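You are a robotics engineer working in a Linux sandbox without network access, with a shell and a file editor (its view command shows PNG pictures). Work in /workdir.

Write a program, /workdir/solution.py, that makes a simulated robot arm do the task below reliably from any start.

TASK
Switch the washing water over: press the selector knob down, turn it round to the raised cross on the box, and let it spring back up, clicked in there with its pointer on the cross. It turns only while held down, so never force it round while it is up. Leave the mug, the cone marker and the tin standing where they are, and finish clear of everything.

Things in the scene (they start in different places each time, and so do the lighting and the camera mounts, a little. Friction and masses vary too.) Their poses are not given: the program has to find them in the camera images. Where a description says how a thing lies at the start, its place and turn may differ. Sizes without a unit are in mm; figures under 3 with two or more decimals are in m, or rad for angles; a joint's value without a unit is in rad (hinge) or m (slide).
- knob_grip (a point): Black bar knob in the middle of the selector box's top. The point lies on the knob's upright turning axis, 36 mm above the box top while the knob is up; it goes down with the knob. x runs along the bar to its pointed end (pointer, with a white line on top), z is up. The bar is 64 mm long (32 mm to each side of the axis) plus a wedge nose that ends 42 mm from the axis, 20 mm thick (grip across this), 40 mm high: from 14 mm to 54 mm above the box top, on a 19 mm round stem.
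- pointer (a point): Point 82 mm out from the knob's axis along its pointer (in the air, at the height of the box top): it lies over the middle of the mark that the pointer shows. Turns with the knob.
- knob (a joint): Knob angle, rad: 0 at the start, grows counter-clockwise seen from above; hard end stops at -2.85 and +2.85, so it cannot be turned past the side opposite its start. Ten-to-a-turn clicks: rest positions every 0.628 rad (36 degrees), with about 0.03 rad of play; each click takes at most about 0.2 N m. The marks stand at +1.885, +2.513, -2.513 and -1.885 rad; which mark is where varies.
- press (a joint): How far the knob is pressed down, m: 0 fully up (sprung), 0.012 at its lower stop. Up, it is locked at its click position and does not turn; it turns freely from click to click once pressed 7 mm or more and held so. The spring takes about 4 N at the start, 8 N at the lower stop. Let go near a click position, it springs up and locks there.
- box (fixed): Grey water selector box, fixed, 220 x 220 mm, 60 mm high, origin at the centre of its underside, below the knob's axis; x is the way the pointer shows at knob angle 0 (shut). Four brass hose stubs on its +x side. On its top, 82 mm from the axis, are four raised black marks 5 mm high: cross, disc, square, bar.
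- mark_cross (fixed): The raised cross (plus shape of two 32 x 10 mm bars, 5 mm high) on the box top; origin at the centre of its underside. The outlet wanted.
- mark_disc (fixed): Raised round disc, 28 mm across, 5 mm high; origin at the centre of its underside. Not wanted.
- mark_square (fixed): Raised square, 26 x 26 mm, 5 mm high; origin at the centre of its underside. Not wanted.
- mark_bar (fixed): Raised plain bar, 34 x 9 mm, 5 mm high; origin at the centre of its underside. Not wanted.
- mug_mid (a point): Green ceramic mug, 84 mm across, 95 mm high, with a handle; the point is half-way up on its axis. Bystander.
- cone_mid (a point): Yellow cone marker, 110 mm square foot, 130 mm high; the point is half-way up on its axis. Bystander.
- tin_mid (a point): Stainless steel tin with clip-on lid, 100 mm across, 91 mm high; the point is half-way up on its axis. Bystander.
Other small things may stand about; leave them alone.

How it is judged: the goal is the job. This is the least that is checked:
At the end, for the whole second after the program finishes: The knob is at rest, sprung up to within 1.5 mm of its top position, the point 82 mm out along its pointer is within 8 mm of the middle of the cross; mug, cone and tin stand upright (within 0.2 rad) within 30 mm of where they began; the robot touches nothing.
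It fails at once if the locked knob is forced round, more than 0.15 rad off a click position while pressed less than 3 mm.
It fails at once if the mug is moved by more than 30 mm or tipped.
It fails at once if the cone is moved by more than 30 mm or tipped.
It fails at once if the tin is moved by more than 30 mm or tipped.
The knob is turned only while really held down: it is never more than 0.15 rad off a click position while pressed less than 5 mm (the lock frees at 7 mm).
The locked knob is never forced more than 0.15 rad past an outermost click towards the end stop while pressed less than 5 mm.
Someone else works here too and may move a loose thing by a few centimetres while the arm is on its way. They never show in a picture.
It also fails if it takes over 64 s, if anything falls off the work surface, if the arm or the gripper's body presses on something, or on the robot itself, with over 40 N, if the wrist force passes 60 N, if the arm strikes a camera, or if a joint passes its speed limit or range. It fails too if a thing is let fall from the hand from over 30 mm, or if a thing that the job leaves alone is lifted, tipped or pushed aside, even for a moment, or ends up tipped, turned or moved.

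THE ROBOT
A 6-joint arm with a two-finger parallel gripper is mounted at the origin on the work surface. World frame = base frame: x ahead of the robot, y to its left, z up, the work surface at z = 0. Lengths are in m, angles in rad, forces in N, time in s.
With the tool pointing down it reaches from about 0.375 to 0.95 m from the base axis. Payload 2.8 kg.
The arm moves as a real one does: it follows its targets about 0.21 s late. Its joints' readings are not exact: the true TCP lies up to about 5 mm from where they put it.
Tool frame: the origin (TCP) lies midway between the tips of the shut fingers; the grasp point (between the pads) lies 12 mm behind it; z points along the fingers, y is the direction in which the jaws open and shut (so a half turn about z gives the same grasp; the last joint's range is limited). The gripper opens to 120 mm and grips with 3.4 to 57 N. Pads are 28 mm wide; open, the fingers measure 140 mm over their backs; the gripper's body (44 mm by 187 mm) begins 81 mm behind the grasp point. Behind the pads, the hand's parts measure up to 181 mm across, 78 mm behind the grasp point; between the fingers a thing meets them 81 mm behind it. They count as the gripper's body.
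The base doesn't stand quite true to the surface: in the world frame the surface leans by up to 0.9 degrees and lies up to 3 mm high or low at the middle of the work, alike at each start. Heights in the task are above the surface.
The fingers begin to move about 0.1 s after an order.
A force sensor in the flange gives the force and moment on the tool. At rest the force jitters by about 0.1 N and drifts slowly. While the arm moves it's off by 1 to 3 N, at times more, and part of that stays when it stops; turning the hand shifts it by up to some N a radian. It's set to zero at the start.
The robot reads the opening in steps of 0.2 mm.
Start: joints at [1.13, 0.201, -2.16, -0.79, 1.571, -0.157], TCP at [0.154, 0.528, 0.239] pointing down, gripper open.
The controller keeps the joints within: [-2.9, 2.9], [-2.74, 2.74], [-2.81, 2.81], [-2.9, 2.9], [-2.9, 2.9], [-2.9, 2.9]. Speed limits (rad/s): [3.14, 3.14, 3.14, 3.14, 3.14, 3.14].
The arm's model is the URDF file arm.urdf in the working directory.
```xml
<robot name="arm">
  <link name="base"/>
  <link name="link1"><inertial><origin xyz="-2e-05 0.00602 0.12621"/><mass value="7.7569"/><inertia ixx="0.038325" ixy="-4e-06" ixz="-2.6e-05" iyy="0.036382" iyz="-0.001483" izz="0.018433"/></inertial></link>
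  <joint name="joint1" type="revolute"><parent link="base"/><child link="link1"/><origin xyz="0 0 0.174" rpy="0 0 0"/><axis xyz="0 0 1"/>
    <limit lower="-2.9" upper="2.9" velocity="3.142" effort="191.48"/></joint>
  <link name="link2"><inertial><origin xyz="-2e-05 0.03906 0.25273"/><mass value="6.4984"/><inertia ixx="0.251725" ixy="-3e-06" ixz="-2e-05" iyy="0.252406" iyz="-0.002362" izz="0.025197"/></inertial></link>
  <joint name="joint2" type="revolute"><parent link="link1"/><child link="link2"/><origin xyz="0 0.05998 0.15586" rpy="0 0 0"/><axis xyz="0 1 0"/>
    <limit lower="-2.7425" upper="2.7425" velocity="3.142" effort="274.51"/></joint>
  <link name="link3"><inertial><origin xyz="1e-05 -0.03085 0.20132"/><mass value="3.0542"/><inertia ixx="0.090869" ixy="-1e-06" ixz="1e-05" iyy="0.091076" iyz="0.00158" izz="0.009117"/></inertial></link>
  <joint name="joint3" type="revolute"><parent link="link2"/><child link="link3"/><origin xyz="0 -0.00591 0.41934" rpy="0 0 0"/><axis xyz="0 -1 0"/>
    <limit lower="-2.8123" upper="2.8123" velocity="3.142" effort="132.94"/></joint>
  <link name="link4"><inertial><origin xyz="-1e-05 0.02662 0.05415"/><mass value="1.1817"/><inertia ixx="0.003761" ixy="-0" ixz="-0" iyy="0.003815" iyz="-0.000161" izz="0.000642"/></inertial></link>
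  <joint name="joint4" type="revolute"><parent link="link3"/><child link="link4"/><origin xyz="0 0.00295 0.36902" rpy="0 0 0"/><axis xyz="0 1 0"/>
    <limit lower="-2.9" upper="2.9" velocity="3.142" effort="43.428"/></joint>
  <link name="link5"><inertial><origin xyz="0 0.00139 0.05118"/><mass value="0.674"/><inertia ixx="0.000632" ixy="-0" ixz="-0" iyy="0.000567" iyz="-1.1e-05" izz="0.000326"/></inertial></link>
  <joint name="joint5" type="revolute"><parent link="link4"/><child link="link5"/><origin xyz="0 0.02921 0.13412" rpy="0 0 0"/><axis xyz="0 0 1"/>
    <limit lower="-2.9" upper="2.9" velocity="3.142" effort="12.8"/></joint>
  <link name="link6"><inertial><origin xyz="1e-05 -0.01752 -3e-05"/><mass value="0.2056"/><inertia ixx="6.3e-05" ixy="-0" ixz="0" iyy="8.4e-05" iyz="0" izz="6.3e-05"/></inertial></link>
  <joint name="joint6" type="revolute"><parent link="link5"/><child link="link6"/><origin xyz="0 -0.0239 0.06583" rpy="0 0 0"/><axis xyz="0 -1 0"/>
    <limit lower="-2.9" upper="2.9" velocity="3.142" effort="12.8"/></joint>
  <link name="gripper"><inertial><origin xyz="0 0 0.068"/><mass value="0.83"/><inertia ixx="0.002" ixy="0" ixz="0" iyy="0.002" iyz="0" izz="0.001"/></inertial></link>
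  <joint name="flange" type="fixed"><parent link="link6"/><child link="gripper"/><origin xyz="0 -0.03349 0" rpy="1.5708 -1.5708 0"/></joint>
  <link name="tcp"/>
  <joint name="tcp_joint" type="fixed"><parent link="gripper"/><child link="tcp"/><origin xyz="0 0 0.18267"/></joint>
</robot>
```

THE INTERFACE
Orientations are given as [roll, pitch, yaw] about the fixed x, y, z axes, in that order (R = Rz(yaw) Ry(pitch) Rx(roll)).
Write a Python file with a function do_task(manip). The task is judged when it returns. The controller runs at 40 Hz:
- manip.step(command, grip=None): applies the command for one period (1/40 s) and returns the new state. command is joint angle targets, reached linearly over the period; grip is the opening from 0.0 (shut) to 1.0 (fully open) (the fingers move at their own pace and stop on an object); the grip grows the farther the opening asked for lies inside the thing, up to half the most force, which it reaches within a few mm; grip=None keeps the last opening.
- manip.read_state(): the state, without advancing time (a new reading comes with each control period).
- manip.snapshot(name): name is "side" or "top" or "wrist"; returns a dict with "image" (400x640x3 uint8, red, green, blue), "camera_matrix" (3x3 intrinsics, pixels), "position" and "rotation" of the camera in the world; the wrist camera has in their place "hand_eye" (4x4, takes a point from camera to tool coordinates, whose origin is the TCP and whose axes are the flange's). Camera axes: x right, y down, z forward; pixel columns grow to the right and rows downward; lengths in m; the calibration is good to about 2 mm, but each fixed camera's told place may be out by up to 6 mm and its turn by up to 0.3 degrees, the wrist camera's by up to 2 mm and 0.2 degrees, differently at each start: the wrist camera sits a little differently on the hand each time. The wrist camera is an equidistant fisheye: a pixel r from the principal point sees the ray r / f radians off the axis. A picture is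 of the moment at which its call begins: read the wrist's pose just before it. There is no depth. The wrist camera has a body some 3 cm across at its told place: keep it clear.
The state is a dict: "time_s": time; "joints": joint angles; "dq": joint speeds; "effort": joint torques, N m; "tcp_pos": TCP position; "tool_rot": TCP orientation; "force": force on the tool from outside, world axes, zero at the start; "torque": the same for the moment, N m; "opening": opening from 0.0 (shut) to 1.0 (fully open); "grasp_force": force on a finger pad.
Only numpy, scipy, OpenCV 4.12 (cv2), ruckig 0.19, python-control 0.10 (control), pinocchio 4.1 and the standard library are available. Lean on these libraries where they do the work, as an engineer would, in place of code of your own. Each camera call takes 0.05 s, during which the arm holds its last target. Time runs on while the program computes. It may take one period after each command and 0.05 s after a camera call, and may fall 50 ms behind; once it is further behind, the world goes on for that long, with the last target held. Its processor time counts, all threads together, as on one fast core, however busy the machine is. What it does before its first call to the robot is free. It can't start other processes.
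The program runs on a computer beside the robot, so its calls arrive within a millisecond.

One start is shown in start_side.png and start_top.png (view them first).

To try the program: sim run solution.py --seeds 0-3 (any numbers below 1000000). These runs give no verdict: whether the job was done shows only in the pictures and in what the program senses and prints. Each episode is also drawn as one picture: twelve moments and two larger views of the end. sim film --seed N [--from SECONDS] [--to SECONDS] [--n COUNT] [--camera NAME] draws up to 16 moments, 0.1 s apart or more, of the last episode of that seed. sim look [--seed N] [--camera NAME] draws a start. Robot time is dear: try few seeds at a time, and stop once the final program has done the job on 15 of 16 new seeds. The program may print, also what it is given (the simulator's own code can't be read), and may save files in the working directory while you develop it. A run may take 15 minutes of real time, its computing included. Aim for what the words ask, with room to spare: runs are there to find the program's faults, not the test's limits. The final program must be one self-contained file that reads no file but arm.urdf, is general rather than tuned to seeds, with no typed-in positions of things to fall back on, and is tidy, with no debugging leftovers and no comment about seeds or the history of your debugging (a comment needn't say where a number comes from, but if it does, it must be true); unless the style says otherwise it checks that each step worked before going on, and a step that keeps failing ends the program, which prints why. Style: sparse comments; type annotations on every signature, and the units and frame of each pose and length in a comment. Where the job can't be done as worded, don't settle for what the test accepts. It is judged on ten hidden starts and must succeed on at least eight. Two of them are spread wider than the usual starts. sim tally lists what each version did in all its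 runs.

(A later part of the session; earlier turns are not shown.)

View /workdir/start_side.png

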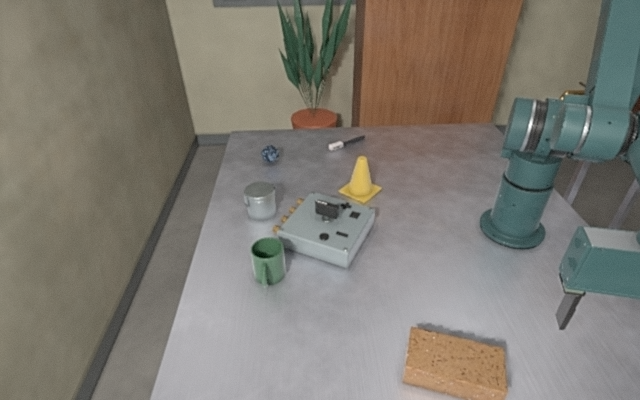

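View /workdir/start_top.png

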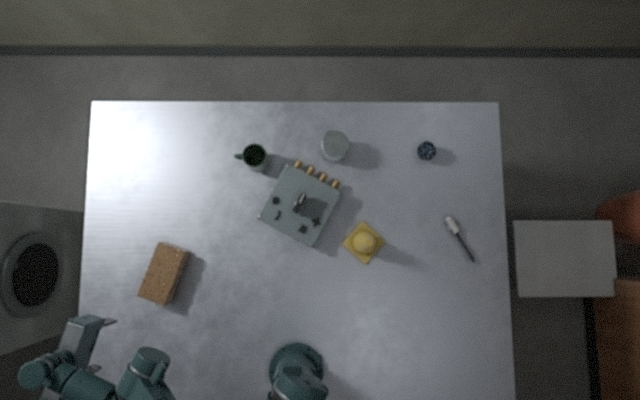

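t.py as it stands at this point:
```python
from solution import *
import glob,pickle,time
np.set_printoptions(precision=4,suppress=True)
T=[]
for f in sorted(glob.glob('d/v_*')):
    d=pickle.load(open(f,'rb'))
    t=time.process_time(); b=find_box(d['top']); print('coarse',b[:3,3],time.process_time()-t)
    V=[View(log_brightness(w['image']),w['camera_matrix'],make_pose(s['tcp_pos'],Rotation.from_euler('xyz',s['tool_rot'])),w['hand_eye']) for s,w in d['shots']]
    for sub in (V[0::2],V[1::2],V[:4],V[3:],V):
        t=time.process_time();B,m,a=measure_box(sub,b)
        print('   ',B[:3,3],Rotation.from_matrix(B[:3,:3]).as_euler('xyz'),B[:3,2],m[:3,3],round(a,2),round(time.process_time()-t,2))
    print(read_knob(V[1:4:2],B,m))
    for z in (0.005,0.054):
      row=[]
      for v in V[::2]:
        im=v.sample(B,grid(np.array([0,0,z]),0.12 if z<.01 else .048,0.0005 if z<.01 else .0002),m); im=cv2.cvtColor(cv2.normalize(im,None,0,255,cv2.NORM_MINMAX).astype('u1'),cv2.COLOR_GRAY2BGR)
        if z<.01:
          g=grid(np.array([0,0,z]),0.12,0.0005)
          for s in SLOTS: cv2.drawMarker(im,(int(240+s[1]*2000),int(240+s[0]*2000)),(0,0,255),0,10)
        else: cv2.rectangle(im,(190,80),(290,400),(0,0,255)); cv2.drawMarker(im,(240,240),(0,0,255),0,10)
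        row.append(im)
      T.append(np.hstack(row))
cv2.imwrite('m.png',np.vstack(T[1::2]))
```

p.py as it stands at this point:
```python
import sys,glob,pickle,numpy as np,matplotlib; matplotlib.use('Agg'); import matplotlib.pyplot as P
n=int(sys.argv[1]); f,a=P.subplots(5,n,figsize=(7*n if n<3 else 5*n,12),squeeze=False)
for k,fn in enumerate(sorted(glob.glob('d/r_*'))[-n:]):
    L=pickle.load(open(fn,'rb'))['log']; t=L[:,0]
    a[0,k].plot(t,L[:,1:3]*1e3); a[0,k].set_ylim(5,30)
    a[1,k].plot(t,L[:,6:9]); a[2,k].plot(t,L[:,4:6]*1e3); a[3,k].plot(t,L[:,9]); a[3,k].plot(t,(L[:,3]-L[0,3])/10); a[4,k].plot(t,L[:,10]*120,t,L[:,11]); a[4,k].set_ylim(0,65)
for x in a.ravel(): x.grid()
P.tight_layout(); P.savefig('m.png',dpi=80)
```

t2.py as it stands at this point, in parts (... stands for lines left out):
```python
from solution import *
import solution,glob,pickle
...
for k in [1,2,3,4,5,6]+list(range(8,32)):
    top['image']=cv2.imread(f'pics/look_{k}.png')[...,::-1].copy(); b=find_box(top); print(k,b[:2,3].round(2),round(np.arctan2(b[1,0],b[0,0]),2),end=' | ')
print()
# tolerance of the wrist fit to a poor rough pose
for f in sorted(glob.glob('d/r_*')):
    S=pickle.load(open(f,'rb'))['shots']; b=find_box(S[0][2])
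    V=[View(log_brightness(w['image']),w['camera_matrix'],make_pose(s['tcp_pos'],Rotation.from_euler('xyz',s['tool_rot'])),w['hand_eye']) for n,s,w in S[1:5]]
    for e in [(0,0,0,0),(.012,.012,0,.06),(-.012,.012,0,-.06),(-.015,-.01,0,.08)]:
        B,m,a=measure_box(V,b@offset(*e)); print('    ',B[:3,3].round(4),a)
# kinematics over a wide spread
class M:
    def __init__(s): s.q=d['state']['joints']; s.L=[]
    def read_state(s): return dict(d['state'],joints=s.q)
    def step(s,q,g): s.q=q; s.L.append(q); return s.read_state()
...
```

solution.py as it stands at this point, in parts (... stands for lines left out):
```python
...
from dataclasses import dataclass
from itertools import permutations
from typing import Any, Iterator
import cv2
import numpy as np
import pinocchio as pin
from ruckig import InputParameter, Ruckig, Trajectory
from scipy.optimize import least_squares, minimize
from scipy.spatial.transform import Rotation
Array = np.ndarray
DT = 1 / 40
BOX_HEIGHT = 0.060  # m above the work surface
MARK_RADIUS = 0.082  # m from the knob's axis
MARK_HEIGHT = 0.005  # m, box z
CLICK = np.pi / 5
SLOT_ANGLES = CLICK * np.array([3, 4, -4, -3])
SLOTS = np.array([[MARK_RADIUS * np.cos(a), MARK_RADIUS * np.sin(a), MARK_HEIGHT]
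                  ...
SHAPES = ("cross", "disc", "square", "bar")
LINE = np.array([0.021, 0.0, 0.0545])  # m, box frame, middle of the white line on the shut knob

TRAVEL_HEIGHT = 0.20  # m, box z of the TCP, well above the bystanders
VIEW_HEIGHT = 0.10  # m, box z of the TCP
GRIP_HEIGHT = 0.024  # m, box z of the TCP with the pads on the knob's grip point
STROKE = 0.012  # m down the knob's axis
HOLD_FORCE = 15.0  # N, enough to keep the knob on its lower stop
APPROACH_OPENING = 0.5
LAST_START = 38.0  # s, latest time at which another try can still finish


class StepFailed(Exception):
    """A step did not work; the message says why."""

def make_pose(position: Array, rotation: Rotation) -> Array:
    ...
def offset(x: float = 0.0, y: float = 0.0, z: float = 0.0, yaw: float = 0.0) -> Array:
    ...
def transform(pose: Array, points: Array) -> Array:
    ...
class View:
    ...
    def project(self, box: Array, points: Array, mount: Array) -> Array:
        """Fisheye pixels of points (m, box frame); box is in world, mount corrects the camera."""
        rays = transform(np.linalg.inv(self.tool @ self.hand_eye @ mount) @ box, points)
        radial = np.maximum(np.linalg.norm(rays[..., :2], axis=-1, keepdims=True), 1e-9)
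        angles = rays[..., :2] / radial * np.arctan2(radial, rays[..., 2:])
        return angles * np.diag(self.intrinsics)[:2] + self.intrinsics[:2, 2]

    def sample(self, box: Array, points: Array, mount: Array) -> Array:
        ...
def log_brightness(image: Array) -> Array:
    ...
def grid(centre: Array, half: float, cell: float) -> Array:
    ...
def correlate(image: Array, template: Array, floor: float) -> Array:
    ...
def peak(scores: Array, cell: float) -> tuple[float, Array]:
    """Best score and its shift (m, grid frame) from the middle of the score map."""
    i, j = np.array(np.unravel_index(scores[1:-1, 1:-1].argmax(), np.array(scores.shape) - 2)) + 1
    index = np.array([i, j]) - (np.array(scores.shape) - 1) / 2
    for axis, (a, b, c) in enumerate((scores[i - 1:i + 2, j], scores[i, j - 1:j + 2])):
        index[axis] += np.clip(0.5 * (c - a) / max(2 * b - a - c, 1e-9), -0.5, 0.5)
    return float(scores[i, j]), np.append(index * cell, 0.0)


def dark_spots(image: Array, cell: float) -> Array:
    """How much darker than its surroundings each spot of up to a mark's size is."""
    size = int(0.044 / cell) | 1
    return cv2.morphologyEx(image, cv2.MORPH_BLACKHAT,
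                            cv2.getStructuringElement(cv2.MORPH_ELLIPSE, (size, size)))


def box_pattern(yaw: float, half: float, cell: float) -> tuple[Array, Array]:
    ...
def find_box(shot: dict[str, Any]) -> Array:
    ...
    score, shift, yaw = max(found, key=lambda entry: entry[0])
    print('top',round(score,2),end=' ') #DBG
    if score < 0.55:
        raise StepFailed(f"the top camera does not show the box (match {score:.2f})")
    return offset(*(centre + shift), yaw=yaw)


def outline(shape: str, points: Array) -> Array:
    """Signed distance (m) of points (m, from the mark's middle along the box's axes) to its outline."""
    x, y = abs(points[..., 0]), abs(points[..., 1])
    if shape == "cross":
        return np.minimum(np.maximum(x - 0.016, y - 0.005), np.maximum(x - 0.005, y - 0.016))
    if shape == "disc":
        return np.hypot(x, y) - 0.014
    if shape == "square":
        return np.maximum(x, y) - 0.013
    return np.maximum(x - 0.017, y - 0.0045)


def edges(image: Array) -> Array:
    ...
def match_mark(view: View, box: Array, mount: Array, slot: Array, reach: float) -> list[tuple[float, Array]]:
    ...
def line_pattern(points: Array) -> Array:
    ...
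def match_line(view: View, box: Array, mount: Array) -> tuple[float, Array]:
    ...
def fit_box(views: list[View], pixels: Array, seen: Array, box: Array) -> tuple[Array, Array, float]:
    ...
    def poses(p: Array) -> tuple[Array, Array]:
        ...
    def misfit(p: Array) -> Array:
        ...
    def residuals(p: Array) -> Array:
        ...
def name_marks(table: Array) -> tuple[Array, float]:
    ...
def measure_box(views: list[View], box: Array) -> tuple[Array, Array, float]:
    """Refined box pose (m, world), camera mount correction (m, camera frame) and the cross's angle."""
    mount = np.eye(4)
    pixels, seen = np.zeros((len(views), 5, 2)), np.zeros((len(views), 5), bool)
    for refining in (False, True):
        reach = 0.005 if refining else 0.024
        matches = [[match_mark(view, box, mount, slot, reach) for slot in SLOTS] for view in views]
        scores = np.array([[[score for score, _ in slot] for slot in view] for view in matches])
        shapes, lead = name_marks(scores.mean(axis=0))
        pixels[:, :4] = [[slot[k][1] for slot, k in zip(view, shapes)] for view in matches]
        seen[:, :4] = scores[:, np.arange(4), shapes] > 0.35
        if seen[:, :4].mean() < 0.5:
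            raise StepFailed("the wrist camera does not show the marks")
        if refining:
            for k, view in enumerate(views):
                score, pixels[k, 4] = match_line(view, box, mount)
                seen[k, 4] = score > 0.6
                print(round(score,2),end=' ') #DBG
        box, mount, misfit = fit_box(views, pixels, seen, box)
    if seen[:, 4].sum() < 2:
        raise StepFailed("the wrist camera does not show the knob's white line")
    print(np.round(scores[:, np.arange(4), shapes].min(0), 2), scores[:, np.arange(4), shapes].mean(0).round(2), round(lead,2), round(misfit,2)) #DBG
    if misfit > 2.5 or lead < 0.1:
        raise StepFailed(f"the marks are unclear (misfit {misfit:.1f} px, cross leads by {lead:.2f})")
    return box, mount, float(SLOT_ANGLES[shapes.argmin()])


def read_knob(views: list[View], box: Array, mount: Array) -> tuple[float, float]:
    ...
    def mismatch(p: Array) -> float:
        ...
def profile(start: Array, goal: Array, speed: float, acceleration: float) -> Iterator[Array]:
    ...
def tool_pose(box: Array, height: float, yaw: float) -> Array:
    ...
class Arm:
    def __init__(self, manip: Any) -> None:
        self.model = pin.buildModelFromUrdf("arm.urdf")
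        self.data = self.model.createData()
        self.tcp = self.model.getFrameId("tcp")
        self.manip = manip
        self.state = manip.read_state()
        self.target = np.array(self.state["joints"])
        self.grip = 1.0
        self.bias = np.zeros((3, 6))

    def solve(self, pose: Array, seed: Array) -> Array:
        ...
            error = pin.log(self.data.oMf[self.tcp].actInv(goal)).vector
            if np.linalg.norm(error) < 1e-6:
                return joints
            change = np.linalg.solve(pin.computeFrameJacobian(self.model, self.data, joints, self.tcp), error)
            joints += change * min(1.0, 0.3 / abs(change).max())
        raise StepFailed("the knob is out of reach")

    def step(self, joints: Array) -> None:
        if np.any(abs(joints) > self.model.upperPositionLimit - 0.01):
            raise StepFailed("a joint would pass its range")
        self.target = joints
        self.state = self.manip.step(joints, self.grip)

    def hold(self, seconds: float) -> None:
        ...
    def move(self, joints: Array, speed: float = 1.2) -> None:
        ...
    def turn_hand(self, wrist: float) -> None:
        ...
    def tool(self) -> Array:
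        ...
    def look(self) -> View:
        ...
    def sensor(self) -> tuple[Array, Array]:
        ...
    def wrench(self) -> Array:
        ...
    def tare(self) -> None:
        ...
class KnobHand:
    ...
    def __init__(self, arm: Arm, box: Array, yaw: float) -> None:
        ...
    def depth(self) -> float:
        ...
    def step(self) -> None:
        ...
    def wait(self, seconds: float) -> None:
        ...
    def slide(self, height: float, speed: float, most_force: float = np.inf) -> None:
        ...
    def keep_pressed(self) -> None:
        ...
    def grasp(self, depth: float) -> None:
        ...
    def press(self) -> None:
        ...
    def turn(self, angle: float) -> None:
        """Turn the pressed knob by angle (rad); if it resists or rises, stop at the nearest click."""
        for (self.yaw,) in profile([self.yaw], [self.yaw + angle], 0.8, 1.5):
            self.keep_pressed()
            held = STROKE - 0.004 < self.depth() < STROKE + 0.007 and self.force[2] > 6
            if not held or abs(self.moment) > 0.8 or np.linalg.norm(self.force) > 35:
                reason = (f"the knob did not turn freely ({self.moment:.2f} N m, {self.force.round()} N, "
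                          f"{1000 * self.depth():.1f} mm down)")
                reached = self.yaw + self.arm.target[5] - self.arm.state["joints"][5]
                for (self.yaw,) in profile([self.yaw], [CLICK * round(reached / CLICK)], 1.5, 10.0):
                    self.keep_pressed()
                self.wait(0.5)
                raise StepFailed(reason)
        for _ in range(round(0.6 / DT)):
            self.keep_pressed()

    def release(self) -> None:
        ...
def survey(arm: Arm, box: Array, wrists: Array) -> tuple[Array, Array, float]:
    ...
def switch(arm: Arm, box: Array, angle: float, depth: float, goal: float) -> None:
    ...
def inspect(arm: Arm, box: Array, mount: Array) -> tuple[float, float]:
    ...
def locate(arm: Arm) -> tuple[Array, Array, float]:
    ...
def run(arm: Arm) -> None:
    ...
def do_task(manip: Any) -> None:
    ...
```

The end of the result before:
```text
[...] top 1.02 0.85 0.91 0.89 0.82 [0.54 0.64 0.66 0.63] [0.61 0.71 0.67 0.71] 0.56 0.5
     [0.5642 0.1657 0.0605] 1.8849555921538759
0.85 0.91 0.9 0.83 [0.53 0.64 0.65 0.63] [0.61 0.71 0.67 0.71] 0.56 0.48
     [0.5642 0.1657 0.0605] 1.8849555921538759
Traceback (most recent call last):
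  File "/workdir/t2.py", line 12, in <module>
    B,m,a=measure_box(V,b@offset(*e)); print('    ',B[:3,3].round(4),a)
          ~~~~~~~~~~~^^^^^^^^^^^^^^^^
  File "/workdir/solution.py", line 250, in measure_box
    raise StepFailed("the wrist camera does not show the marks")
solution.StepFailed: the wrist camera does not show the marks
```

```bash
cd /workdir; python3 - <<'E'
s=open('solution.py').read()
def R(a,b):
    global s
    assert s.count(a)==1,a
    s=s.replace(a,b)
R('''def outline(''','''def align_box(views: list[View], box: Array) -> Array:
    """Move a rough box pose (m, world) to where the wrist views show the pattern of marks."""
    cell, half = 0.002, 0.1
    points = grid(np.array([0, 0, MARK_HEIGHT]), half + 0.04, cell)
    dark = np.median([dark_spots(view.sample(box, points, np.eye(4)), cell) for view in views], axis=0)
    found = [(*peak(correlate(dark, box_pattern(yaw, half, cell)[0], 0.02), cell), yaw)
             for yaw in np.linspace(-0.21, 0.21, 15)]
    _, shift, yaw = max(found, key=lambda entry: entry[0])
    return box @ offset(*shift, yaw=yaw)


def outline(''')
R("    mount = np.eye(4)\n","    box, mount = align_box(views, box), np.eye(4)\n")
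R("else 0.024","else 0.010")
open('solution.py','w').write(s)
E
sed -i 's/^for k in .*/for k in []:/; s/(-.015,-.01,0,.08)/(-.025,-.02,0,.12),(.025,-.02,0,-.12)/' t2.py; python3 t2.py; python3 t.py | grep -A1 -E '^top'
```

```text

top 1.02 0.85 0.89 0.9 0.81 [0.54 0.64 0.66 0.63] [0.61 0.72 0.67 0.71] 0.57 0.51
     [0.5642 0.1657 0.0605] 1.8849555921538759
0.85 0.89 0.9 0.81 [0.54 0.64 0.66 0.63] [0.61 0.72 0.67 0.71] 0.57 0.51
     [0.5642 0.1657 0.0605] 1.8849555921538759
0.85 0.89 0.9 0.81 [0.54 0.64 0.66 0.63] [0.61 0.72 0.67 0.71] 0.57 0.51
     [0.5642 0.1657 0.0605] 1.8849555921538759
0.85 0.89 0.9 0.81 [0.54 0.64 0.66 0.63] [0.61 0.72 0.67 0.71] 0.57 0.51
     [0.5642 0.1657 0.0605] 1.8849555921538759
0.85 0.89 0.9 0.81 [0.54 0.64 0.66 0.63] [0.61 0.72 0.67 0.71] 0.57 0.5
     [0.5642 0.1657 0.0605] 1.8849555921538759
top 1.07 0.86 0.89 0.89 0.8 [0.56 0.53 0.44 0.6 ] [0.59 0.58 0.49 0.65] 0.45 0.51
     [ 0.5829 -0.1232  0.0591] -2.5132741228718345
0.85 0.89 0.89 0.8 [0.56 0.53 0.44 0.6 ] [0.59 0.58 0.48 0.65] 0.45 0.49
     [ 0.5829 -0.1232  0.0591] -2.5132741228718345
0.86 0.89 0.89 0.8 [0.56 0.53 0.44 0.6 ] [0.59 0.58 0.48 0.65] 0.45 0.51
     [ 0.5829 -0.1232  0.0591] -2.5132741228718345
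0.86 0.89 0.89 0.8 [0.56 0.53 0.44 0.6 ] [0.59 0.58 0.49 0.65] 0.45 0.51
     [ 0.5829 -0.1232  0.0591] -2.5132741228718345
0.86 0.89 0.89 0.8 [0.56 0.53 0.44 0.6 ] [0.59 0.58 0.48 0.65] 0.45 0.51
     [ 0.5829 -0.1232  0.0591] -2.5132741228718345
lowest tcp 0.23183154478372925 max q6 2.8254154844213857 branch jumps 0
top 0.87 coarse [0.5016 0.0163 0.06  ] 1.0762609019999998
0.88 0.8 0.89 0.86 [0.47 0.48 0.61 0.64] [0.57 0.58 0.73 0.68] 0.43 0.57
--
top 1.08 coarse [ 0.5969 -0.1626  0.06  ] 0.9996027999999999
0.88 0.85 0.89 0.79 [0.57 0.53 0.38 0.48] [0.61 0.63 0.53 0.62] 0.41 0.52
--
top 1.05 coarse [0.5381 0.0183 0.06  ] 1.0672516369999983
0.87 0.76 0.91 0.86 [0.51 0.56 0.5  0.49] [0.56 0.6  0.55 0.56] 0.48 0.51
```

```bash
cd /workdir; cat solution.py wrap.txt > dev.py; sim run dev.py --seeds 14-15; sim run dev.py --seeds 30
cp dev.py fault.py; cat >> fault.py <<'E'
_n=W.note
def note(s,h):
    _n(s,h)
    if not getattr(s,'done',0) and abs(h.yaw-s.log[0][3])>1.0: s.done=1; h.moment=2.0
W.note=note
E
sim run fault.py --seeds 25; python3 p.py 4
```

View /workdir/m.png

```text
seed 14: ran (34.34 s, 1.17 s of it while the program computed)
  peaks (forces smoothed over 0.04 s; joint_speed as a share of its limit): {'wrist_N': 19.33, 'joint_speed': 0.57}
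  printed:
    top 0.84 0.83 0.91 0.84 0.82 [0.67 0.59 0.52 0.63] [0.7  0.73 0.63 0.66] 0.53 0.51
    box [0.508  0.0087 0.0606] [-0.0021  0.0027  1.    ] 0.6729801073721188 -2.5132741228718345 10.9583
    press 0.012054212685743672 [-5.38499634  6.1483429  16.11767373] 20.0667
    read [-2.50715419e+00 -5.61233982e-05] -0.8954930901527405
    Done: the knob is seen +0.006 rad from the cross and -0.1 mm down.
seed 15: ran (32.73 s, 1.11 s of it while the program computed)
  peaks (forces smoothed over 0.04 s; joint_speed as a share of its limit): {'wrist_N': 17.65, 'joint_speed': 0.57}
  printed:
    top 0.87 0.81 0.9 0.81 0.85 [0.46 0.48 0.68 0.61] [0.56 0.55 0.74 0.67] 0.42 0.69
    box [0.4997 0.0127 0.0593] [0.0018 0.005  1.    ] -0.7509696850419884 1.8849555921538759 10.9417
    press 0.012007338575688732 [-6.66595021 -0.14331203 15.77903002] 19.2667
    read [1.87745933e+00 3.25346505e-05] -0.9130756258964539
    Done: the knob is seen -0.007 rad from the cross and 0.0 mm down.
seed 14 drawn, picture: /workdir/pics/film_9_14.png
seed 15 drawn, picture: /workdir/pics/film_9_15.png
2 run
seed 30: ran (32.88 s, 1.18 s of it while the program computed)
  peaks (forces smoothed over 0.04 s; joint_speed as a share of its limit): {'wrist_N': 17.16, 'joint_speed': 0.56}
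  printed:
    top 0.89 0.71 0.9 0.74 0.8 [0.67 0.53 0.54 0.56] [0.69 0.61 0.62 0.67] 0.56 0.78
    box [0.6206 0.0515 0.0605] [-0.0034  0.004   1.    ] 0.33584186099109636 2.5132741228718345 10.85
    press 0.012035487117540364 [-8.32697152  3.18712347 13.78564047] 18.5
    read [2.50250443e+00 2.89865375e-04] -0.9073624610900879
    Done: the knob is seen -0.011 rad from the cross and 0.3 mm down.
seed 30 drawn, picture: /workdir/pics/film_10_30.png
1 run
seed 25: ran (48.41 s, 1.46 s of it while the program computed)
  peaks (forces smoothed over 0.04 s; joint_speed as a share of its limit): {'wrist_N': 17.97, 'joint_speed': 0.56}
  printed:
    top 1.08 0.86 0.86 0.83 0.86 [0.47 0.51 0.65 0.53] [0.5  0.58 0.68 0.61] 0.38 0.42
    box [ 0.5365 -0.288   0.0582] [-0.0012  0.0012  1.    ] 0.07511767877067946 1.8849555921538759 10.9083
    press 0.012063935783804401 [-6.7446143   6.02556626 15.04811835] 18.1
    Try given up: the knob did not turn freely (2.00 N m, [-3.  3. 13.] N, 12.0 mm down).
    read [ 6.20954885e-01 -1.12295151e-04] -0.8249099254608154
    press 0.012008043827039329 [-4.7216657   3.69301541 15.11605314] 35.7167
    read [1.86834590e+00 4.16373134e-04] -0.8601347208023071
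    Done: the knob is seen -0.017 rad from the cross and 0.4 mm down.
seed 25 drawn, picture: /workdir/pics/film_11_25.png
1 run
```

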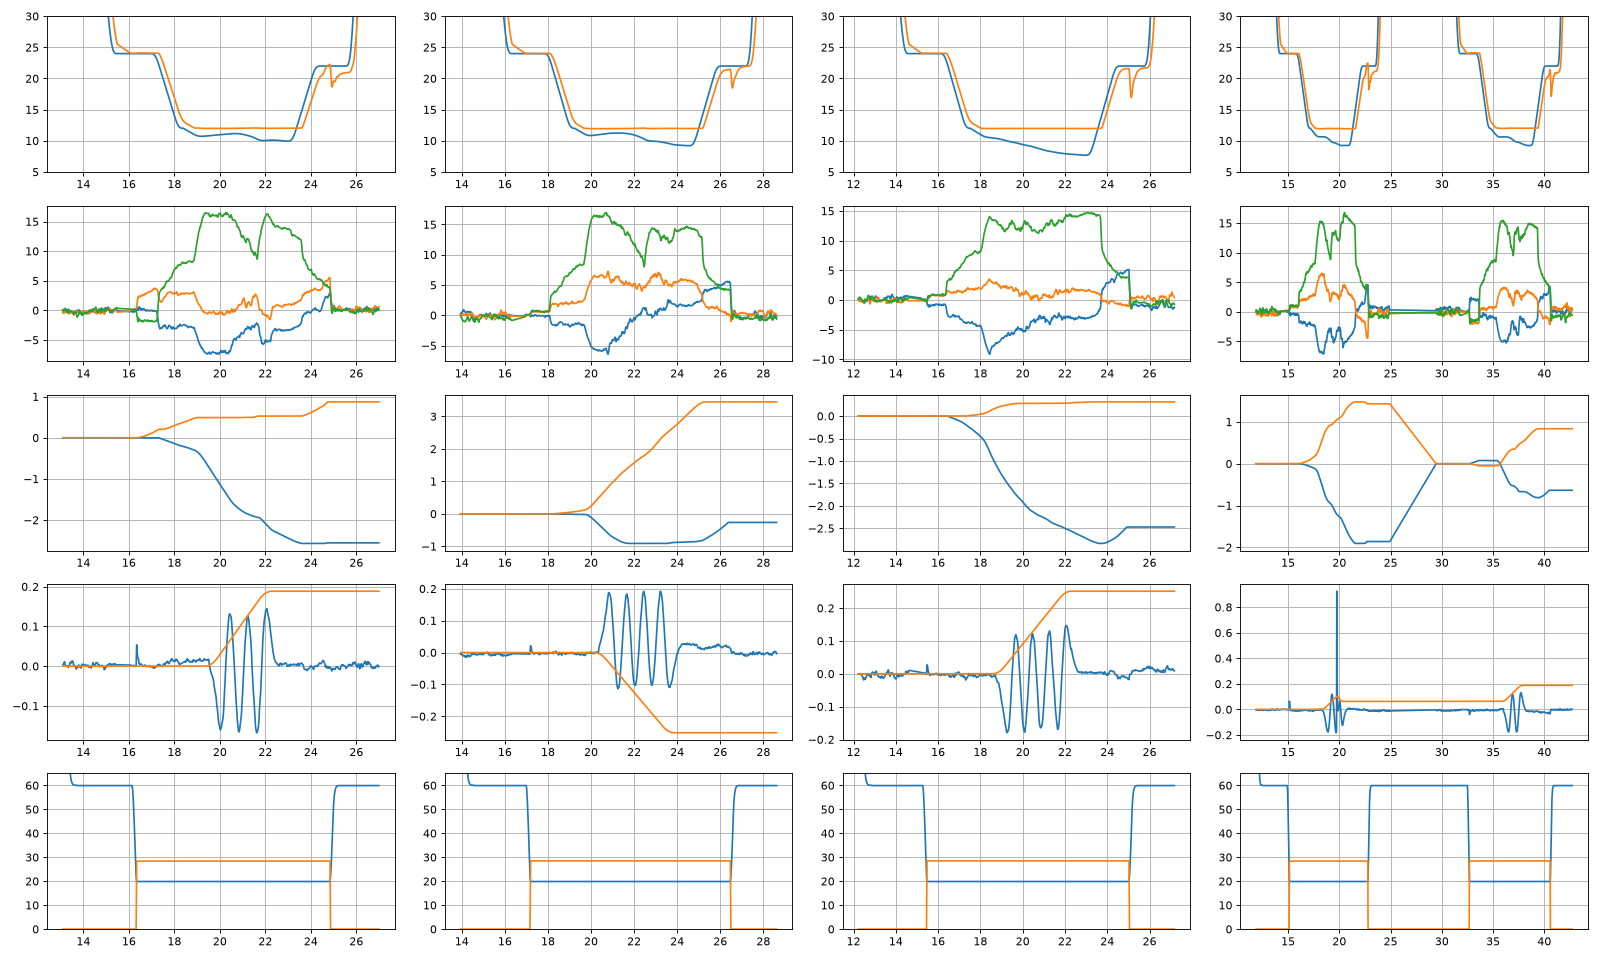

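```bash
cd /workdir; sed -i '/#DBG/d; s/self.force\[2\] > 6$/self.force[2] > 4/' solution.py; python3 - <<'E'
s=open('solution.py').read()
def R(a,b):
    global s
    assert s.count(a)==1,a
    s=s.replace(a,b)
R("APPROACH_OPENING = 0.5","APPROACH_OPENING = 0.5  # share of the full opening")
R("    def step(self, joints: Array) -> None:\n","    def step(self, joints: Array) -> None:\n")
R('''def dark_spots(image: Array, cell: float) -> Array:
    """How much darker than its surroundings each spot of up to a mark's size is."""''','''def dark_spots(image: Array, cell: float) -> Array:
    """How much darker than its surroundings each mark-sized spot is; cell is in m per pixel."""''')
R('''"""Best score and its shift (m, grid frame) from the middle of the score map."""''','''"""Best score and its shift (m, grid frame) from the middle of a map of cell (m) spacing."""''')
R('''        """Fisheye pixels of points (m, box frame); box is in world, mount corrects the camera."""''','''        """Fisheye pixels of points (m, box frame).

        Here and below, box is a pose (m, world) and mount corrects the camera's pose (m, camera frame).
        """''')
R("        self.bias = np.zeros((3, 6))","        self.bias = np.zeros((3, 6))  # N and N m, world axes, per term of sensor()")
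open('solution.py','w').write(s)
E
cat solution.py; sim run solution.py --seeds 1000-1007
```

```text
"""Press the selector knob, turn it to the cross and let it spring back up.

Lengths are in m, angles in rad, forces in N and times in s. Poses are 4x4 matrices.
The box frame has its origin on the knob's axis in the box top, x along the shut pointer, z up.
"""
from dataclasses import dataclass
from itertools import permutations
from typing import Any, Iterator

import cv2
import numpy as np
import pinocchio as pin
from ruckig import InputParameter, Ruckig, Trajectory
from scipy.optimize import least_squares, minimize
from scipy.spatial.transform import Rotation

Array = np.ndarray

DT = 1 / 40
BOX_HEIGHT = 0.060  # m above the work surface
MARK_RADIUS = 0.082  # m from the knob's axis
MARK_HEIGHT = 0.005  # m, box z
CLICK = np.pi / 5
SLOT_ANGLES = CLICK * np.array([3, 4, -4, -3])
SLOTS = np.array([[MARK_RADIUS * np.cos(a), MARK_RADIUS * np.sin(a), MARK_HEIGHT]
                  for a in SLOT_ANGLES])  # m, box frame, middles of the marks' tops
SHAPES = ("cross", "disc", "square", "bar")
LINE = np.array([0.021, 0.0, 0.0545])  # m, box frame, middle of the white line on the shut knob

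TRAVEL_HEIGHT = 0.20  # m, box z of the TCP, well above the bystanders
VIEW_HEIGHT = 0.10  # m, box z of the TCP
GRIP_HEIGHT = 0.024  # m, box z of the TCP with the pads on the knob's grip point
STROKE = 0.012  # m down the knob's axis
HOLD_FORCE = 15.0  # N, enough to keep the knob on its lower stop
APPROACH_OPENING = 0.5  # share of the full opening
LAST_START = 38.0  # s, latest time at which another try can still finish


class StepFailed(Exception):
    """A step did not work; the message says why."""


def make_pose(position: Array, rotation: Rotation) -> Array:
    """Pose from a position (m) and a rotation, both in the parent frame."""
    pose = np.eye(4)
    pose[:3, :3], pose[:3, 3] = rotation.as_matrix(), position
    return pose


def offset(x: float = 0.0, y: float = 0.0, z: float = 0.0, yaw: float = 0.0) -> Array:
    """Pose shifted by x, y, z (m, parent frame) and turned by yaw (rad) about z."""
    return make_pose(np.array([x, y, z]), Rotation.from_euler("z", yaw))


def transform(pose: Array, points: Array) -> Array:
    """Take points (m) from a pose's own frame to its parent frame."""
    return points @ pose[:3, :3].T + pose[:3, 3]


# ---------------------------------------------------------------- vision

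@dataclass
class View:
    image: Array  # log brightness
    intrinsics: Array  # pixels
    tool: Array  # pose, m, tool in world
    hand_eye: Array  # pose, m, camera in tool

    def project(self, box: Array, points: Array, mount: Array) -> Array:
        """Fisheye pixels of points (m, box frame).

        Here and below, box is a pose (m, world) and mount corrects the camera's pose (m, camera frame).
        """
        rays = transform(np.linalg.inv(self.tool @ self.hand_eye @ mount) @ box, points)
        radial = np.maximum(np.linalg.norm(rays[..., :2], axis=-1, keepdims=True), 1e-9)
        angles = rays[..., :2] / radial * np.arctan2(radial, rays[..., 2:])
        return angles * np.diag(self.intrinsics)[:2] + self.intrinsics[:2, 2]

    def sample(self, box: Array, points: Array, mount: Array) -> Array:
        """The picture at a grid of points (m, box frame)."""
        pixels = self.project(box, points, mount).astype(np.float32)
        return cv2.remap(self.image, pixels, None, cv2.INTER_LINEAR, borderMode=cv2.BORDER_REPLICATE)


def log_brightness(image: Array) -> Array:
    return np.log(image.astype(np.float32).mean(axis=2) + 8)


def grid(centre: Array, half: float, cell: float) -> Array:
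    """Level square grid of points reaching half (m) from centre (m, any frame); rows run along x."""
    steps = np.arange(-round(half / cell), round(half / cell) + 1) * cell
    x, y = np.meshgrid(steps, steps, indexing="ij")
    return np.stack([x, y, np.zeros_like(x)], axis=-1) + centre


def correlate(image: Array, template: Array, floor: float) -> Array:
    """Normalised correlation; patches whose contrast is below floor score low."""
    template = (template - template.mean(axis=(0, 1))).astype(np.float32)
    patch = np.ones(template.shape[:2], np.float32)
    layers = np.atleast_3d(image)
    energy = cv2.matchTemplate((layers ** 2).sum(axis=2), patch, cv2.TM_CCORR)
    for k in range(layers.shape[2]):
        energy -= cv2.matchTemplate(layers[..., k].copy(), patch, cv2.TM_CCORR) ** 2 / patch.size
    spread = np.sqrt(np.maximum(energy, 0) + floor ** 2 * patch.size)
    return cv2.matchTemplate(image, template, cv2.TM_CCORR) / (spread * np.linalg.norm(template))


def peak(scores: Array, cell: float) -> tuple[float, Array]:
    """Best score and its shift (m, grid frame) from the middle of a map of cell (m) spacing."""
    i, j = np.array(np.unravel_index(scores[1:-1, 1:-1].argmax(), np.array(scores.shape) - 2)) + 1
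    index = np.array([i, j]) - (np.array(scores.shape) - 1) / 2
    for axis, (a, b, c) in enumerate((scores[i - 1:i + 2, j], scores[i, j - 1:j + 2])):
        index[axis] += np.clip(0.5 * (c - a) / max(2 * b - a - c, 1e-9), -0.5, 0.5)
    return float(scores[i, j]), np.append(index * cell, 0.0)


def dark_spots(image: Array, cell: float) -> Array:
    """How much darker than its surroundings each mark-sized spot is; cell is in m per pixel."""
    size = int(0.044 / cell) | 1
    return cv2.morphologyEx(image, cv2.MORPH_BLACKHAT,
                            cv2.getStructuringElement(cv2.MORPH_ELLIPSE, (size, size)))


def box_pattern(yaw: float, half: float, cell: float) -> tuple[Array, Array]:
    """Where a box turned by yaw looks dark and where brassy, on a grid of half and cell (m)."""
    points = transform(offset(yaw=-yaw), grid(np.zeros(3), half, cell))
    x, y = points[..., 0], points[..., 1]
    dark = 0.5 * ((abs(x) < 0.035) & (abs(y) < 0.010))
    for slot in SLOTS:
        dark[np.hypot(x - slot[0], y - slot[1]) < 0.013] = 1
    brass = 1.0 * ((abs(x - 0.125) < 0.015) & (abs(y) < 0.085))
    return cv2.GaussianBlur(dark, (0, 0), 0.004 / cell), brass


def find_box(shot: dict[str, Any]) -> Array:
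    """Rough pose of the box (m, world) from the top camera's picture."""
    cell = 0.004
    centre = np.array([0.55, 0.0, BOX_HEIGHT])  # m, world: the grid covers the reach ahead of the robot
    camera = make_pose(shot["position"], Rotation.from_euler("xyz", shot["rotation"]))
    rays = transform(np.linalg.inv(camera), grid(centre, 0.75, cell)[60:-60])
    pixels = ((rays / rays[..., 2:]) @ shot["camera_matrix"].T)[..., :2].astype(np.float32)
    plan = cv2.remap(shot["image"], pixels, None, cv2.INTER_LINEAR, borderMode=cv2.BORDER_REPLICATE)
    dark = dark_spots(log_brightness(plan), cell)
    colour = plan.astype(np.float32) + 8
    brass = np.clip(np.log(colour[..., 0] / colour[..., 2]), 0, 0.6)
    found = []
    for yaw in np.arange(-np.pi, np.pi, np.pi / 36):
        dark_pattern, brass_pattern = box_pattern(yaw, 0.152, cell)
        rim = 14  # cells; the dark pattern is matched on the box top alone
        inner = np.s_[rim:-rim, rim:-rim]
        scores = (correlate(dark[inner], dark_pattern[inner], 0.02)
                  + 0.4 * correlate(brass, brass_pattern, 0.03))
        found.append((*peak(scores, cell), yaw))
    score, shift, yaw = max(found, key=lambda entry: entry[0])
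    if score < 0.55:
        raise StepFailed(f"the top camera does not show the box (match {score:.2f})")
    return offset(*(centre + shift), yaw=yaw)


def align_box(views: list[View], box: Array) -> Array:
    """Move a rough box pose (m, world) to where the wrist views show the pattern of marks."""
    cell, half = 0.002, 0.1
    points = grid(np.array([0, 0, MARK_HEIGHT]), half + 0.04, cell)
    dark = np.median([dark_spots(view.sample(box, points, np.eye(4)), cell) for view in views], axis=0)
    found = [(*peak(correlate(dark, box_pattern(yaw, half, cell)[0], 0.02), cell), yaw)
             for yaw in np.linspace(-0.21, 0.21, 15)]
    _, shift, yaw = max(found, key=lambda entry: entry[0])
    return box @ offset(*shift, yaw=yaw)


def outline(shape: str, points: Array) -> Array:
    """Signed distance (m) of points (m, from the mark's middle along the box's axes) to its outline."""
    x, y = abs(points[..., 0]), abs(points[..., 1])
    if shape == "cross":
        return np.minimum(np.maximum(x - 0.016, y - 0.005), np.maximum(x - 0.005, y - 0.016))
    if shape == "disc":
        return np.hypot(x, y) - 0.014
    if shape == "square":
        return np.maximum(x, y) - 0.013
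    return np.maximum(x - 0.017, y - 0.0045)


def edges(image: Array) -> Array:
    """Gradient field with strong edges toned down, so that shadows and glare weigh little."""
    smooth = cv2.GaussianBlur(image.astype(np.float32), (0, 0), 1.5)
    gradient = np.stack(np.gradient(smooth), axis=-1)
    return gradient / (np.linalg.norm(gradient, axis=-1, keepdims=True) + 0.03)


def match_mark(view: View, box: Array, mount: Array, slot: Array, reach: float) -> list[tuple[float, Array]]:
    """For each shape, its score and its pixel within reach (m) of slot (m, box frame)."""
    cell, half = 0.0005, 0.022
    patch = edges(view.sample(box, grid(slot, half + reach, cell), mount))
    sight = (np.linalg.inv(box) @ view.tool @ view.hand_eye)[:3, 3] - slot
    foot = sight * MARK_HEIGHT / sight[2]  # where the mark's foot shows in the plane of its top
    points = grid(np.zeros(3), half, cell)
    matches = []
    for shape in SHAPES:
        distance = np.min([outline(shape, points - k * foot) for k in (0, 0.5, 1)], axis=0)
        score, shift = peak(correlate(patch, edges(0.5 * np.clip(distance / cell + 0.5, 0, 1)), 0.05), cell)
        matches.append((score, view.project(box, slot + shift, mount)))
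    return matches


def line_pattern(points: Array) -> Array:
    """Brightness of the knob's top at points (m, from the white line's middle along the knob's axes)."""
    distance = np.maximum(abs(points[..., 0]) - 0.017, abs(points[..., 1]) - 0.002)
    return np.clip(0.5 - distance / 0.001, 0, 1)


def match_line(view: View, box: Array, mount: Array) -> tuple[float, Array]:
    """Score and pixel of the shut knob's white line; box (m, world) must be good to a few mm."""
    cell, half = 0.0005, 0.021
    patch = view.sample(box, grid(LINE, half + 0.007, cell), mount)
    strip = np.s_[:, 30:-30]
    template = line_pattern(grid(np.zeros(3), half, cell))
    score, shift = peak(correlate(patch[strip], template[strip], 0.05), cell)
    return score, view.project(box, LINE + shift, mount)


def fit_box(views: list[View], pixels: Array, seen: Array, box: Array) -> tuple[Array, Array, float]:
    """Box pose (m, world), camera mount correction (m, camera frame) and median misfit (pixels)."""
    landmarks = np.vstack([SLOTS, LINE])
    noise = np.array([1.5] * 4 + [0.3])[:, None]  # pixels; shadows blur the marks but not the line
    start = offset(*box[:2, 3], BOX_HEIGHT, np.arctan2(box[1, 0], box[0, 0]))
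    spread = np.array([0.05, 0.05, 0.005, 0.006, 0.006, 0.3] + [0.0015] * 3 + [0.003] * 3)

    def poses(p: Array) -> tuple[Array, Array]:
        return (start @ make_pose(p[:3], Rotation.from_rotvec(p[3:6])),
                make_pose(p[6:9], Rotation.from_rotvec(p[9:])))

    def misfit(p: Array) -> Array:
        pose, mount = poses(p)
        return np.array([view.project(pose, landmarks, mount) for view in views]) - pixels

    def residuals(p: Array) -> Array:
        return np.concatenate([(misfit(p) / noise)[seen].ravel(), p / spread])

    best = least_squares(residuals, np.zeros(12), x_scale=spread, loss="soft_l1").x
    return *poses(best), float(np.median(np.linalg.norm(misfit(best)[seen], axis=1)))


def name_marks(table: Array) -> tuple[Array, float]:
    """Best shape for each slot from slot-by-shape scores, and its lead over any that moves the cross."""
    orders = np.array(list(permutations(range(4))))
    totals = table[np.arange(4), orders].sum(axis=1)
    best = orders[totals.argmax()]
    return best, float(totals.max() - totals[orders.argmin(axis=1) != best.argmin()].max())


def measure_box(views: list[View], box: Array) -> tuple[Array, Array, float]:
    """Refined box pose (m, world), camera mount correction (m, camera frame) and the cross's angle."""
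    box, mount = align_box(views, box), np.eye(4)
    pixels, seen = np.zeros((len(views), 5, 2)), np.zeros((len(views), 5), bool)
    for refining in (False, True):
        reach = 0.005 if refining else 0.010
        matches = [[match_mark(view, box, mount, slot, reach) for slot in SLOTS] for view in views]
        scores = np.array([[[score for score, _ in slot] for slot in view] for view in matches])
        shapes, lead = name_marks(scores.mean(axis=0))
        pixels[:, :4] = [[slot[k][1] for slot, k in zip(view, shapes)] for view in matches]
        seen[:, :4] = scores[:, np.arange(4), shapes] > 0.35
        if seen[:, :4].mean() < 0.5:
            raise StepFailed("the wrist camera does not show the marks")
        if refining:
            for k, view in enumerate(views):
                score, pixels[k, 4] = match_line(view, box, mount)
                seen[k, 4] = score > 0.6
        box, mount, misfit = fit_box(views, pixels, seen, box)
    if seen[:, 4].sum() < 2:
        raise StepFailed("the wrist camera does not show the knob's white line")
    if misfit > 2.5 or lead < 0.1:
        raise StepFailed(f"the marks are unclear (misfit {misfit:.1f} px, cross leads by {lead:.2f})")
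    return box, mount, float(SLOT_ANGLES[shapes.argmin()])


def read_knob(views: list[View], box: Array, mount: Array) -> tuple[float, float]:
    """Knob angle (rad) and how far it is down (m, along its axis), from the white line."""
    points = grid(np.zeros(3), 0.021, 0.0005)[:, 30:-30]
    template = line_pattern(points)

    def mismatch(p: Array) -> float:
        knob = box @ offset(z=-p[1], yaw=p[0])
        return -float(np.mean([correlate(view.sample(knob, points + LINE, mount), template, 0.05)
                               for view in views]))

    start = np.array(min(([a, 0.0] for a in np.arange(-2.85, 2.86, 0.05)), key=mismatch))
    simplex = start + np.array([[0, 0], [0.04, 0], [0, 0.004]])
    best = minimize(mismatch, start, method="Nelder-Mead", options={"initial_simplex": simplex})
    if -best.fun < 0.5:
        raise StepFailed("the wrist camera does not show the knob's white line")
    return float(best.x[0]), float(best.x[1])


# ---------------------------------------------------------------- motion

def profile(start: Array, goal: Array, speed: float, acceleration: float) -> Iterator[Array]:
    """Jerk-limited set points from start to goal, one per control period, in the units given."""
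    count = len(start)
    request, path = InputParameter(count), Trajectory(count)
    request.current_position, request.target_position = list(start), list(goal)
    request.max_velocity = [speed] * count
    request.max_acceleration = [acceleration] * count
    request.max_jerk = [5 * acceleration] * count
    Ruckig(count).calculate(request, path)
    for k in range(1, int(path.duration / DT) + 2):
        yield np.array(path.at_time(min(k * DT, path.duration))[0])


def tool_pose(box: Array, height: float, yaw: float) -> Array:
    """Tool pose (m, world) pointing down the knob's axis, at height (m) and yaw in the box frame."""
    return box @ offset(z=height, yaw=yaw) @ np.diag([1.0, -1.0, -1.0, 1.0])


class Arm:
    def __init__(self, manip: Any) -> None:
        self.model = pin.buildModelFromUrdf("arm.urdf")
        self.data = self.model.createData()
        self.tcp = self.model.getFrameId("tcp")
        self.manip = manip
        self.state = manip.read_state()
        self.target = np.array(self.state["joints"])
        self.grip = 1.0
        self.bias = np.zeros((3, 6))  # N and N m, world axes, per term of sensor()

    def solve(self, pose: Array, seed: Array) -> Array:
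        """Joint angles next to seed that put the tool at pose (m, world)."""
        goal, joints = pin.SE3(pose), seed.copy()
        for _ in range(100):
            pin.framesForwardKinematics(self.model, self.data, joints)
            error = pin.log(self.data.oMf[self.tcp].actInv(goal)).vector
            if np.linalg.norm(error) < 1e-6:
                return joints
            change = np.linalg.solve(pin.computeFrameJacobian(self.model, self.data, joints, self.tcp), error)
            joints += change * min(1.0, 0.3 / abs(change).max())
        raise StepFailed("the knob is out of reach")

    def step(self, joints: Array) -> None:
        if np.any(abs(joints) > self.model.upperPositionLimit - 0.01):
            raise StepFailed("a joint would pass its range")
        self.target = joints
        self.state = self.manip.step(joints, self.grip)

    def hold(self, seconds: float) -> None:
        for _ in range(round(seconds / DT)):
            self.step(self.target)

    def move(self, joints: Array, speed: float = 1.2) -> None:
        for point in profile(self.target, joints, speed, 2.5 * speed):
            self.step(point)

    def turn_hand(self, wrist: float) -> None:
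        self.move(np.append(self.target[:5], wrist), 1.8)

    def tool(self) -> Array:
        """Tool pose (m, world) by the joints' readings."""
        return make_pose(self.state["tcp_pos"], Rotation.from_euler("xyz", self.state["tool_rot"]))

    def look(self) -> View:
        self.hold(0.6)
        self.state = self.manip.read_state()
        shot = self.manip.snapshot("wrist")
        return View(log_brightness(shot["image"]), shot["camera_matrix"], self.tool(), shot["hand_eye"])

    def sensor(self) -> tuple[Array, Array]:
        """The terms in joint 6 that the force sensor's bias follows, and its reading (N, N m, world)."""
        wrist = self.state["joints"][5]
        return (np.array([1.0, np.cos(wrist), np.sin(wrist)]),
                np.concatenate([self.state["force"], self.state["torque"]]))

    def wrench(self) -> Array:
        """Force (N) and moment (N m) on the tool along the world axes, less the sensor's bias."""
        terms, reading = self.sensor()
        return reading - terms @ self.bias

    def tare(self) -> None:
        self.hold(0.4)
        readings = []
        for _ in range(6):
            self.hold(DT)
            readings.append(self.wrench())
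        self.bias[0] += np.mean(readings, axis=0)


class KnobHand:
    """The hand on the knob's axis; once it grips, it yields sideways to the knob."""

    def __init__(self, arm: Arm, box: Array, yaw: float) -> None:
        self.arm, self.box = arm, box  # box: pose, m, world
        self.yaw = yaw  # rad, box frame
        self.height = VIEW_HEIGHT  # m, box z of the TCP's set point
        self.shift = np.zeros(2)  # m, box x and y, yielded so far
        self.force = np.zeros(3)  # N, box axes
        self.moment = 0.0  # N m about the knob's axis
        self.yielding = False

    def depth(self) -> float:
        """How far the gripped knob is down (m, along its axis) by the joints' readings."""
        return GRIP_HEIGHT - float(transform(np.linalg.inv(self.box), self.arm.state["tcp_pos"])[2])

    def step(self) -> None:
        if self.yielding:
            excess = self.force[:2] - np.clip(self.force[:2], -1.5, 1.5)
            self.shift = np.clip(self.shift + 0.00015 * DT * excess, -0.006, 0.006)
        pose = tool_pose(self.box @ offset(*self.shift), self.height, self.yaw)
        self.arm.step(self.arm.solve(pose, self.arm.target))
        force, moment = self.arm.wrench().reshape(2, 3) @ self.box[:3, :3]
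        self.force += 0.5 * (force - self.force)
        self.moment += 0.5 * (moment[2] - self.moment)

    def wait(self, seconds: float) -> None:
        for _ in range(round(seconds / DT)):
            self.step()

    def slide(self, height: float, speed: float, most_force: float = np.inf) -> None:
        """Move along the axis to height (m, box z) at speed (m/s)."""
        for (self.height,) in profile([self.height], [height], speed, 4 * speed):
            self.step()
            if np.linalg.norm(self.force) > most_force:
                raise StepFailed(f"the hand met {np.linalg.norm(self.force):.0f} N on its way down")

    def keep_pressed(self) -> None:
        self.height -= np.clip(0.0003 * (HOLD_FORCE - self.force[2]), -0.003, 0.003) * DT
        self.step()

    def grasp(self, depth: float) -> None:
        """Grip the knob, which stands depth (m, along its axis) below its top position."""
        self.arm.grip = APPROACH_OPENING
        self.slide(0.066, 0.08)
        self.slide(GRIP_HEIGHT - depth, 0.04, 10.0)
        self.arm.tare()
        self.arm.grip, self.yielding = 0.0, True
        self.wait(0.9)
        width = 0.120 * self.arm.state["opening"]  # m between the pads
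        if abs(width - 0.020) > 0.004 or self.arm.state["grasp_force"] < 10:
            raise StepFailed(f"the fingers did not shut on the knob (opening {1000 * width:.0f} mm)")

    def press(self) -> None:
        self.slide(GRIP_HEIGHT - STROKE, 0.012, 30.0)
        steady = 0
        for _ in range(round(4.0 / DT)):
            self.keep_pressed()
            steady = steady + 1 if self.force[2] > HOLD_FORCE - 2.5 else 0
            if steady >= 10 or self.depth() > STROKE + 0.005:
                break
        if steady < 10 or not STROKE - 0.003 < self.depth() < STROKE + 0.005:
            raise StepFailed(f"the knob did not reach its lower stop ({1000 * self.depth():.1f} mm "
                             f"at {self.force[2]:.0f} N)")

    def turn(self, angle: float) -> None:
        """Turn the pressed knob by angle (rad); if it resists or rises, stop at the nearest click."""
        for (self.yaw,) in profile([self.yaw], [self.yaw + angle], 0.8, 1.5):
            self.keep_pressed()
            held = STROKE - 0.004 < self.depth() < STROKE + 0.007 and self.force[2] > 4
            if not held or abs(self.moment) > 0.8 or np.linalg.norm(self.force) > 35:
                reason = (f"the knob did not turn freely ({self.moment:.2f} N m, {self.force.round()} N, "
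                          f"{1000 * self.depth():.1f} mm down)")
                reached = self.yaw + self.arm.target[5] - self.arm.state["joints"][5]
                for (self.yaw,) in profile([self.yaw], [CLICK * round(reached / CLICK)], 1.5, 10.0):
                    self.keep_pressed()
                self.wait(0.5)
                raise StepFailed(reason)
        for _ in range(round(0.6 / DT)):
            self.keep_pressed()

    def release(self) -> None:
        """Ride up with the knob, let go just short of its top and lift clear."""
        self.slide(max(self.height, GRIP_HEIGHT - 0.002), 0.012)
        self.wait(0.3)
        self.arm.grip, self.yielding = APPROACH_OPENING, False
        self.wait(0.8)
        self.slide(VIEW_HEIGHT, 0.08)


# ---------------------------------------------------------------- task

def survey(arm: Arm, box: Array, wrists: Array) -> tuple[Array, Array, float]:
    """Look at the box (rough pose, m, world) with joint 6 at wrists; results as for measure_box.

    Turning only joint 6 tells the camera's mounting error from the knob's place,
    and shows how the force sensor's bias turns with the hand.
    """
    bearing = np.arctan2(box[1, 3], box[0, 3])
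    facing = bearing - np.arctan2(box[1, 0], box[0, 0])
    for height in (TRAVEL_HEIGHT, VIEW_HEIGHT):
        joints = arm.solve(tool_pose(box, height, facing), np.array([bearing, *arm.target[1:5], 0.0]))
        arm.move(np.append(joints[:5], wrists[0]))
    views, readings = [], []
    for wrist in wrists:
        arm.turn_hand(wrist)
        views.append(arm.look())
        readings.append(arm.sensor())
    terms, wrenches = zip(*readings)
    arm.bias = np.linalg.lstsq(np.array(terms), np.array(wrenches), rcond=None)[0]
    return measure_box(views, box)


def switch(arm: Arm, box: Array, angle: float, depth: float, goal: float) -> None:
    """Turn the knob of box (pose, m, world), now depth (m) down its axis, from angle to goal."""
    joints = arm.solve(tool_pose(box, VIEW_HEIGHT, angle), arm.target)
    # Joint 6 runs against the knob; of the grasps half a turn apart, take the one that centres its sweep.
    flips = round((joints[5] - (goal - angle) / 2) / np.pi)
    joints[5] -= flips * np.pi
    arm.move(joints, 1.8)
    hand = KnobHand(arm, box, angle + flips * np.pi)
    try:
        hand.grasp(depth)
        hand.press()
        hand.turn(goal - angle)
    finally:
        hand.release()


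def inspect(arm: Arm, box: Array, mount: Array) -> tuple[float, float]:
    """Look at the knob from two sides; arguments and results as for read_knob."""
    first = arm.look()
    arm.turn_hand(arm.target[5] - np.copysign(np.pi / 2, arm.target[5]))
    return read_knob([first, arm.look()], box, mount)


def locate(arm: Arm) -> tuple[Array, Array, float]:
    """Find the box and the cross, with a second try; results as for measure_box."""
    box = find_box(arm.manip.snapshot("top"))
    try:
        return survey(arm, box, np.linspace(-2.4, 2.4, 4))
    except StepFailed as error:
        print(f"Looking again: {error}.")
        return survey(arm, box, np.linspace(2.7, -2.7, 6))


def run(arm: Arm) -> None:
    box, mount, goal = locate(arm)
    angle, depth = 0.0, 0.0
    for _ in range(3):
        try:
            switch(arm, box, angle, np.clip(depth, 0, STROKE), goal)
        except StepFailed as error:
            print(f"Try given up: {error}.")
        angle, depth = inspect(arm, box, mount)
        report = f"{angle - goal:+.3f} rad from the cross and {1000 * depth:.1f} mm down"
        if abs(angle - goal) < 0.08 and depth < 0.003:
            arm.move(arm.solve(offset(z=TRAVEL_HEIGHT - VIEW_HEIGHT) @ arm.tool(), arm.target))
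            print(f"Done: the knob is seen {report}.")
            return
        if arm.state["time_s"] > LAST_START:
            break
    raise StepFailed(f"the knob is still {report}")


def do_task(manip: Any) -> None:
    arm = Arm(manip)
    try:
        run(arm)
    except StepFailed as error:
        print(f"Stopped: {error}.")
    arm.hold(0.5)
seed 1000: ran (33.98 s, 1.33 s of it while the program computed)
  peaks (forces smoothed over 0.04 s; joint_speed as a share of its limit): {'wrist_N': 17.22, 'joint_speed': 0.57}
  printed:
    Done: the knob is seen -0.001 rad from the cross and -0.3 mm down.
seed 1001: ran (31.96 s, 1.21 s of it while the program computed)
  peaks (forces smoothed over 0.04 s; joint_speed as a share of its limit): {'wrist_N': 18.51, 'joint_speed': 0.56}
  printed:
    Done: the knob is seen -0.013 rad from the cross and 0.3 mm down.
seed 1002: ran (33.93 s, 1.13 s of it while the program computed)
  peaks (forces smoothed over 0.04 s; joint_speed as a share of its limit): {'wrist_N': 17.32, 'joint_speed': 0.57}
  printed:
    Done: the knob is seen +0.019 rad from the cross and -0.9 mm down.
seed 1003: ran (33.29 s, 1.17 s of it while the program computed)
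  peaks (forces smoothed over 0.04 s; joint_speed as a share of its limit): {'wrist_N': 18.26, 'joint_speed': 0.57}
  printed:
    Done: the knob is seen -0.010 rad from the cross and -0.3 mm down.
seed 1004: ran (33.28 s, 1.16 s of it while the program computed)
  peaks (forces smoothed over 0.04 s; joint_speed as a share of its limit): {'wrist_N': 15.65, 'joint_speed': 0.57}
  printed:
    Done: the knob is seen +0.013 rad from the cross and -0.4 mm down.
seed 1005: ran (33.37 s, 1.19 s of it while the program computed)
  peaks (forces smoothed over 0.04 s; joint_speed as a share of its limit): {'wrist_N': 18.4, 'joint_speed': 0.57}
  printed:
    Done: the knob is seen -0.036 rad from the cross and -0.6 mm down.
seed 1006: ran (33.21 s, 1.21 s of it while the program computed)
  peaks (forces smoothed over 0.04 s; joint_speed as a share of its limit): {'wrist_N': 17.19, 'joint_speed': 0.57}
  printed:
    Done: the knob is seen -0.003 rad from the cross and -0.5 mm down.
seed 1007: ran (33.1 s, 1.15 s of it while the program computed)
  peaks (forces smoothed over 0.04 s; joint_speed as a share of its limit): {'wrist_N': 18.8, 'joint_speed': 0.57}
  printed:
    Done: the knob is seen -0.007 rad from the cross and -0.5 mm down.
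seed 1000 drawn, picture: /workdir/pics/film_19_1000.png
seed 1001 drawn, picture: /workdir/pics/film_19_1001.png
seed 1002 drawn, picture: /workdir/pics/film_19_1002.png
seed 1003 drawn, picture: /workdir/pics/film_19_1003.png
seed 1004 drawn, picture: /workdir/pics/film_19_1004.png
seed 1005 drawn, picture: /workdir/pics/film_19_1005.png
seed 1006 drawn, picture: /workdir/pics/film_19_1006.png
seed 1007 drawn, picture: /workdir/pics/film_19_1007.png
8 run
```

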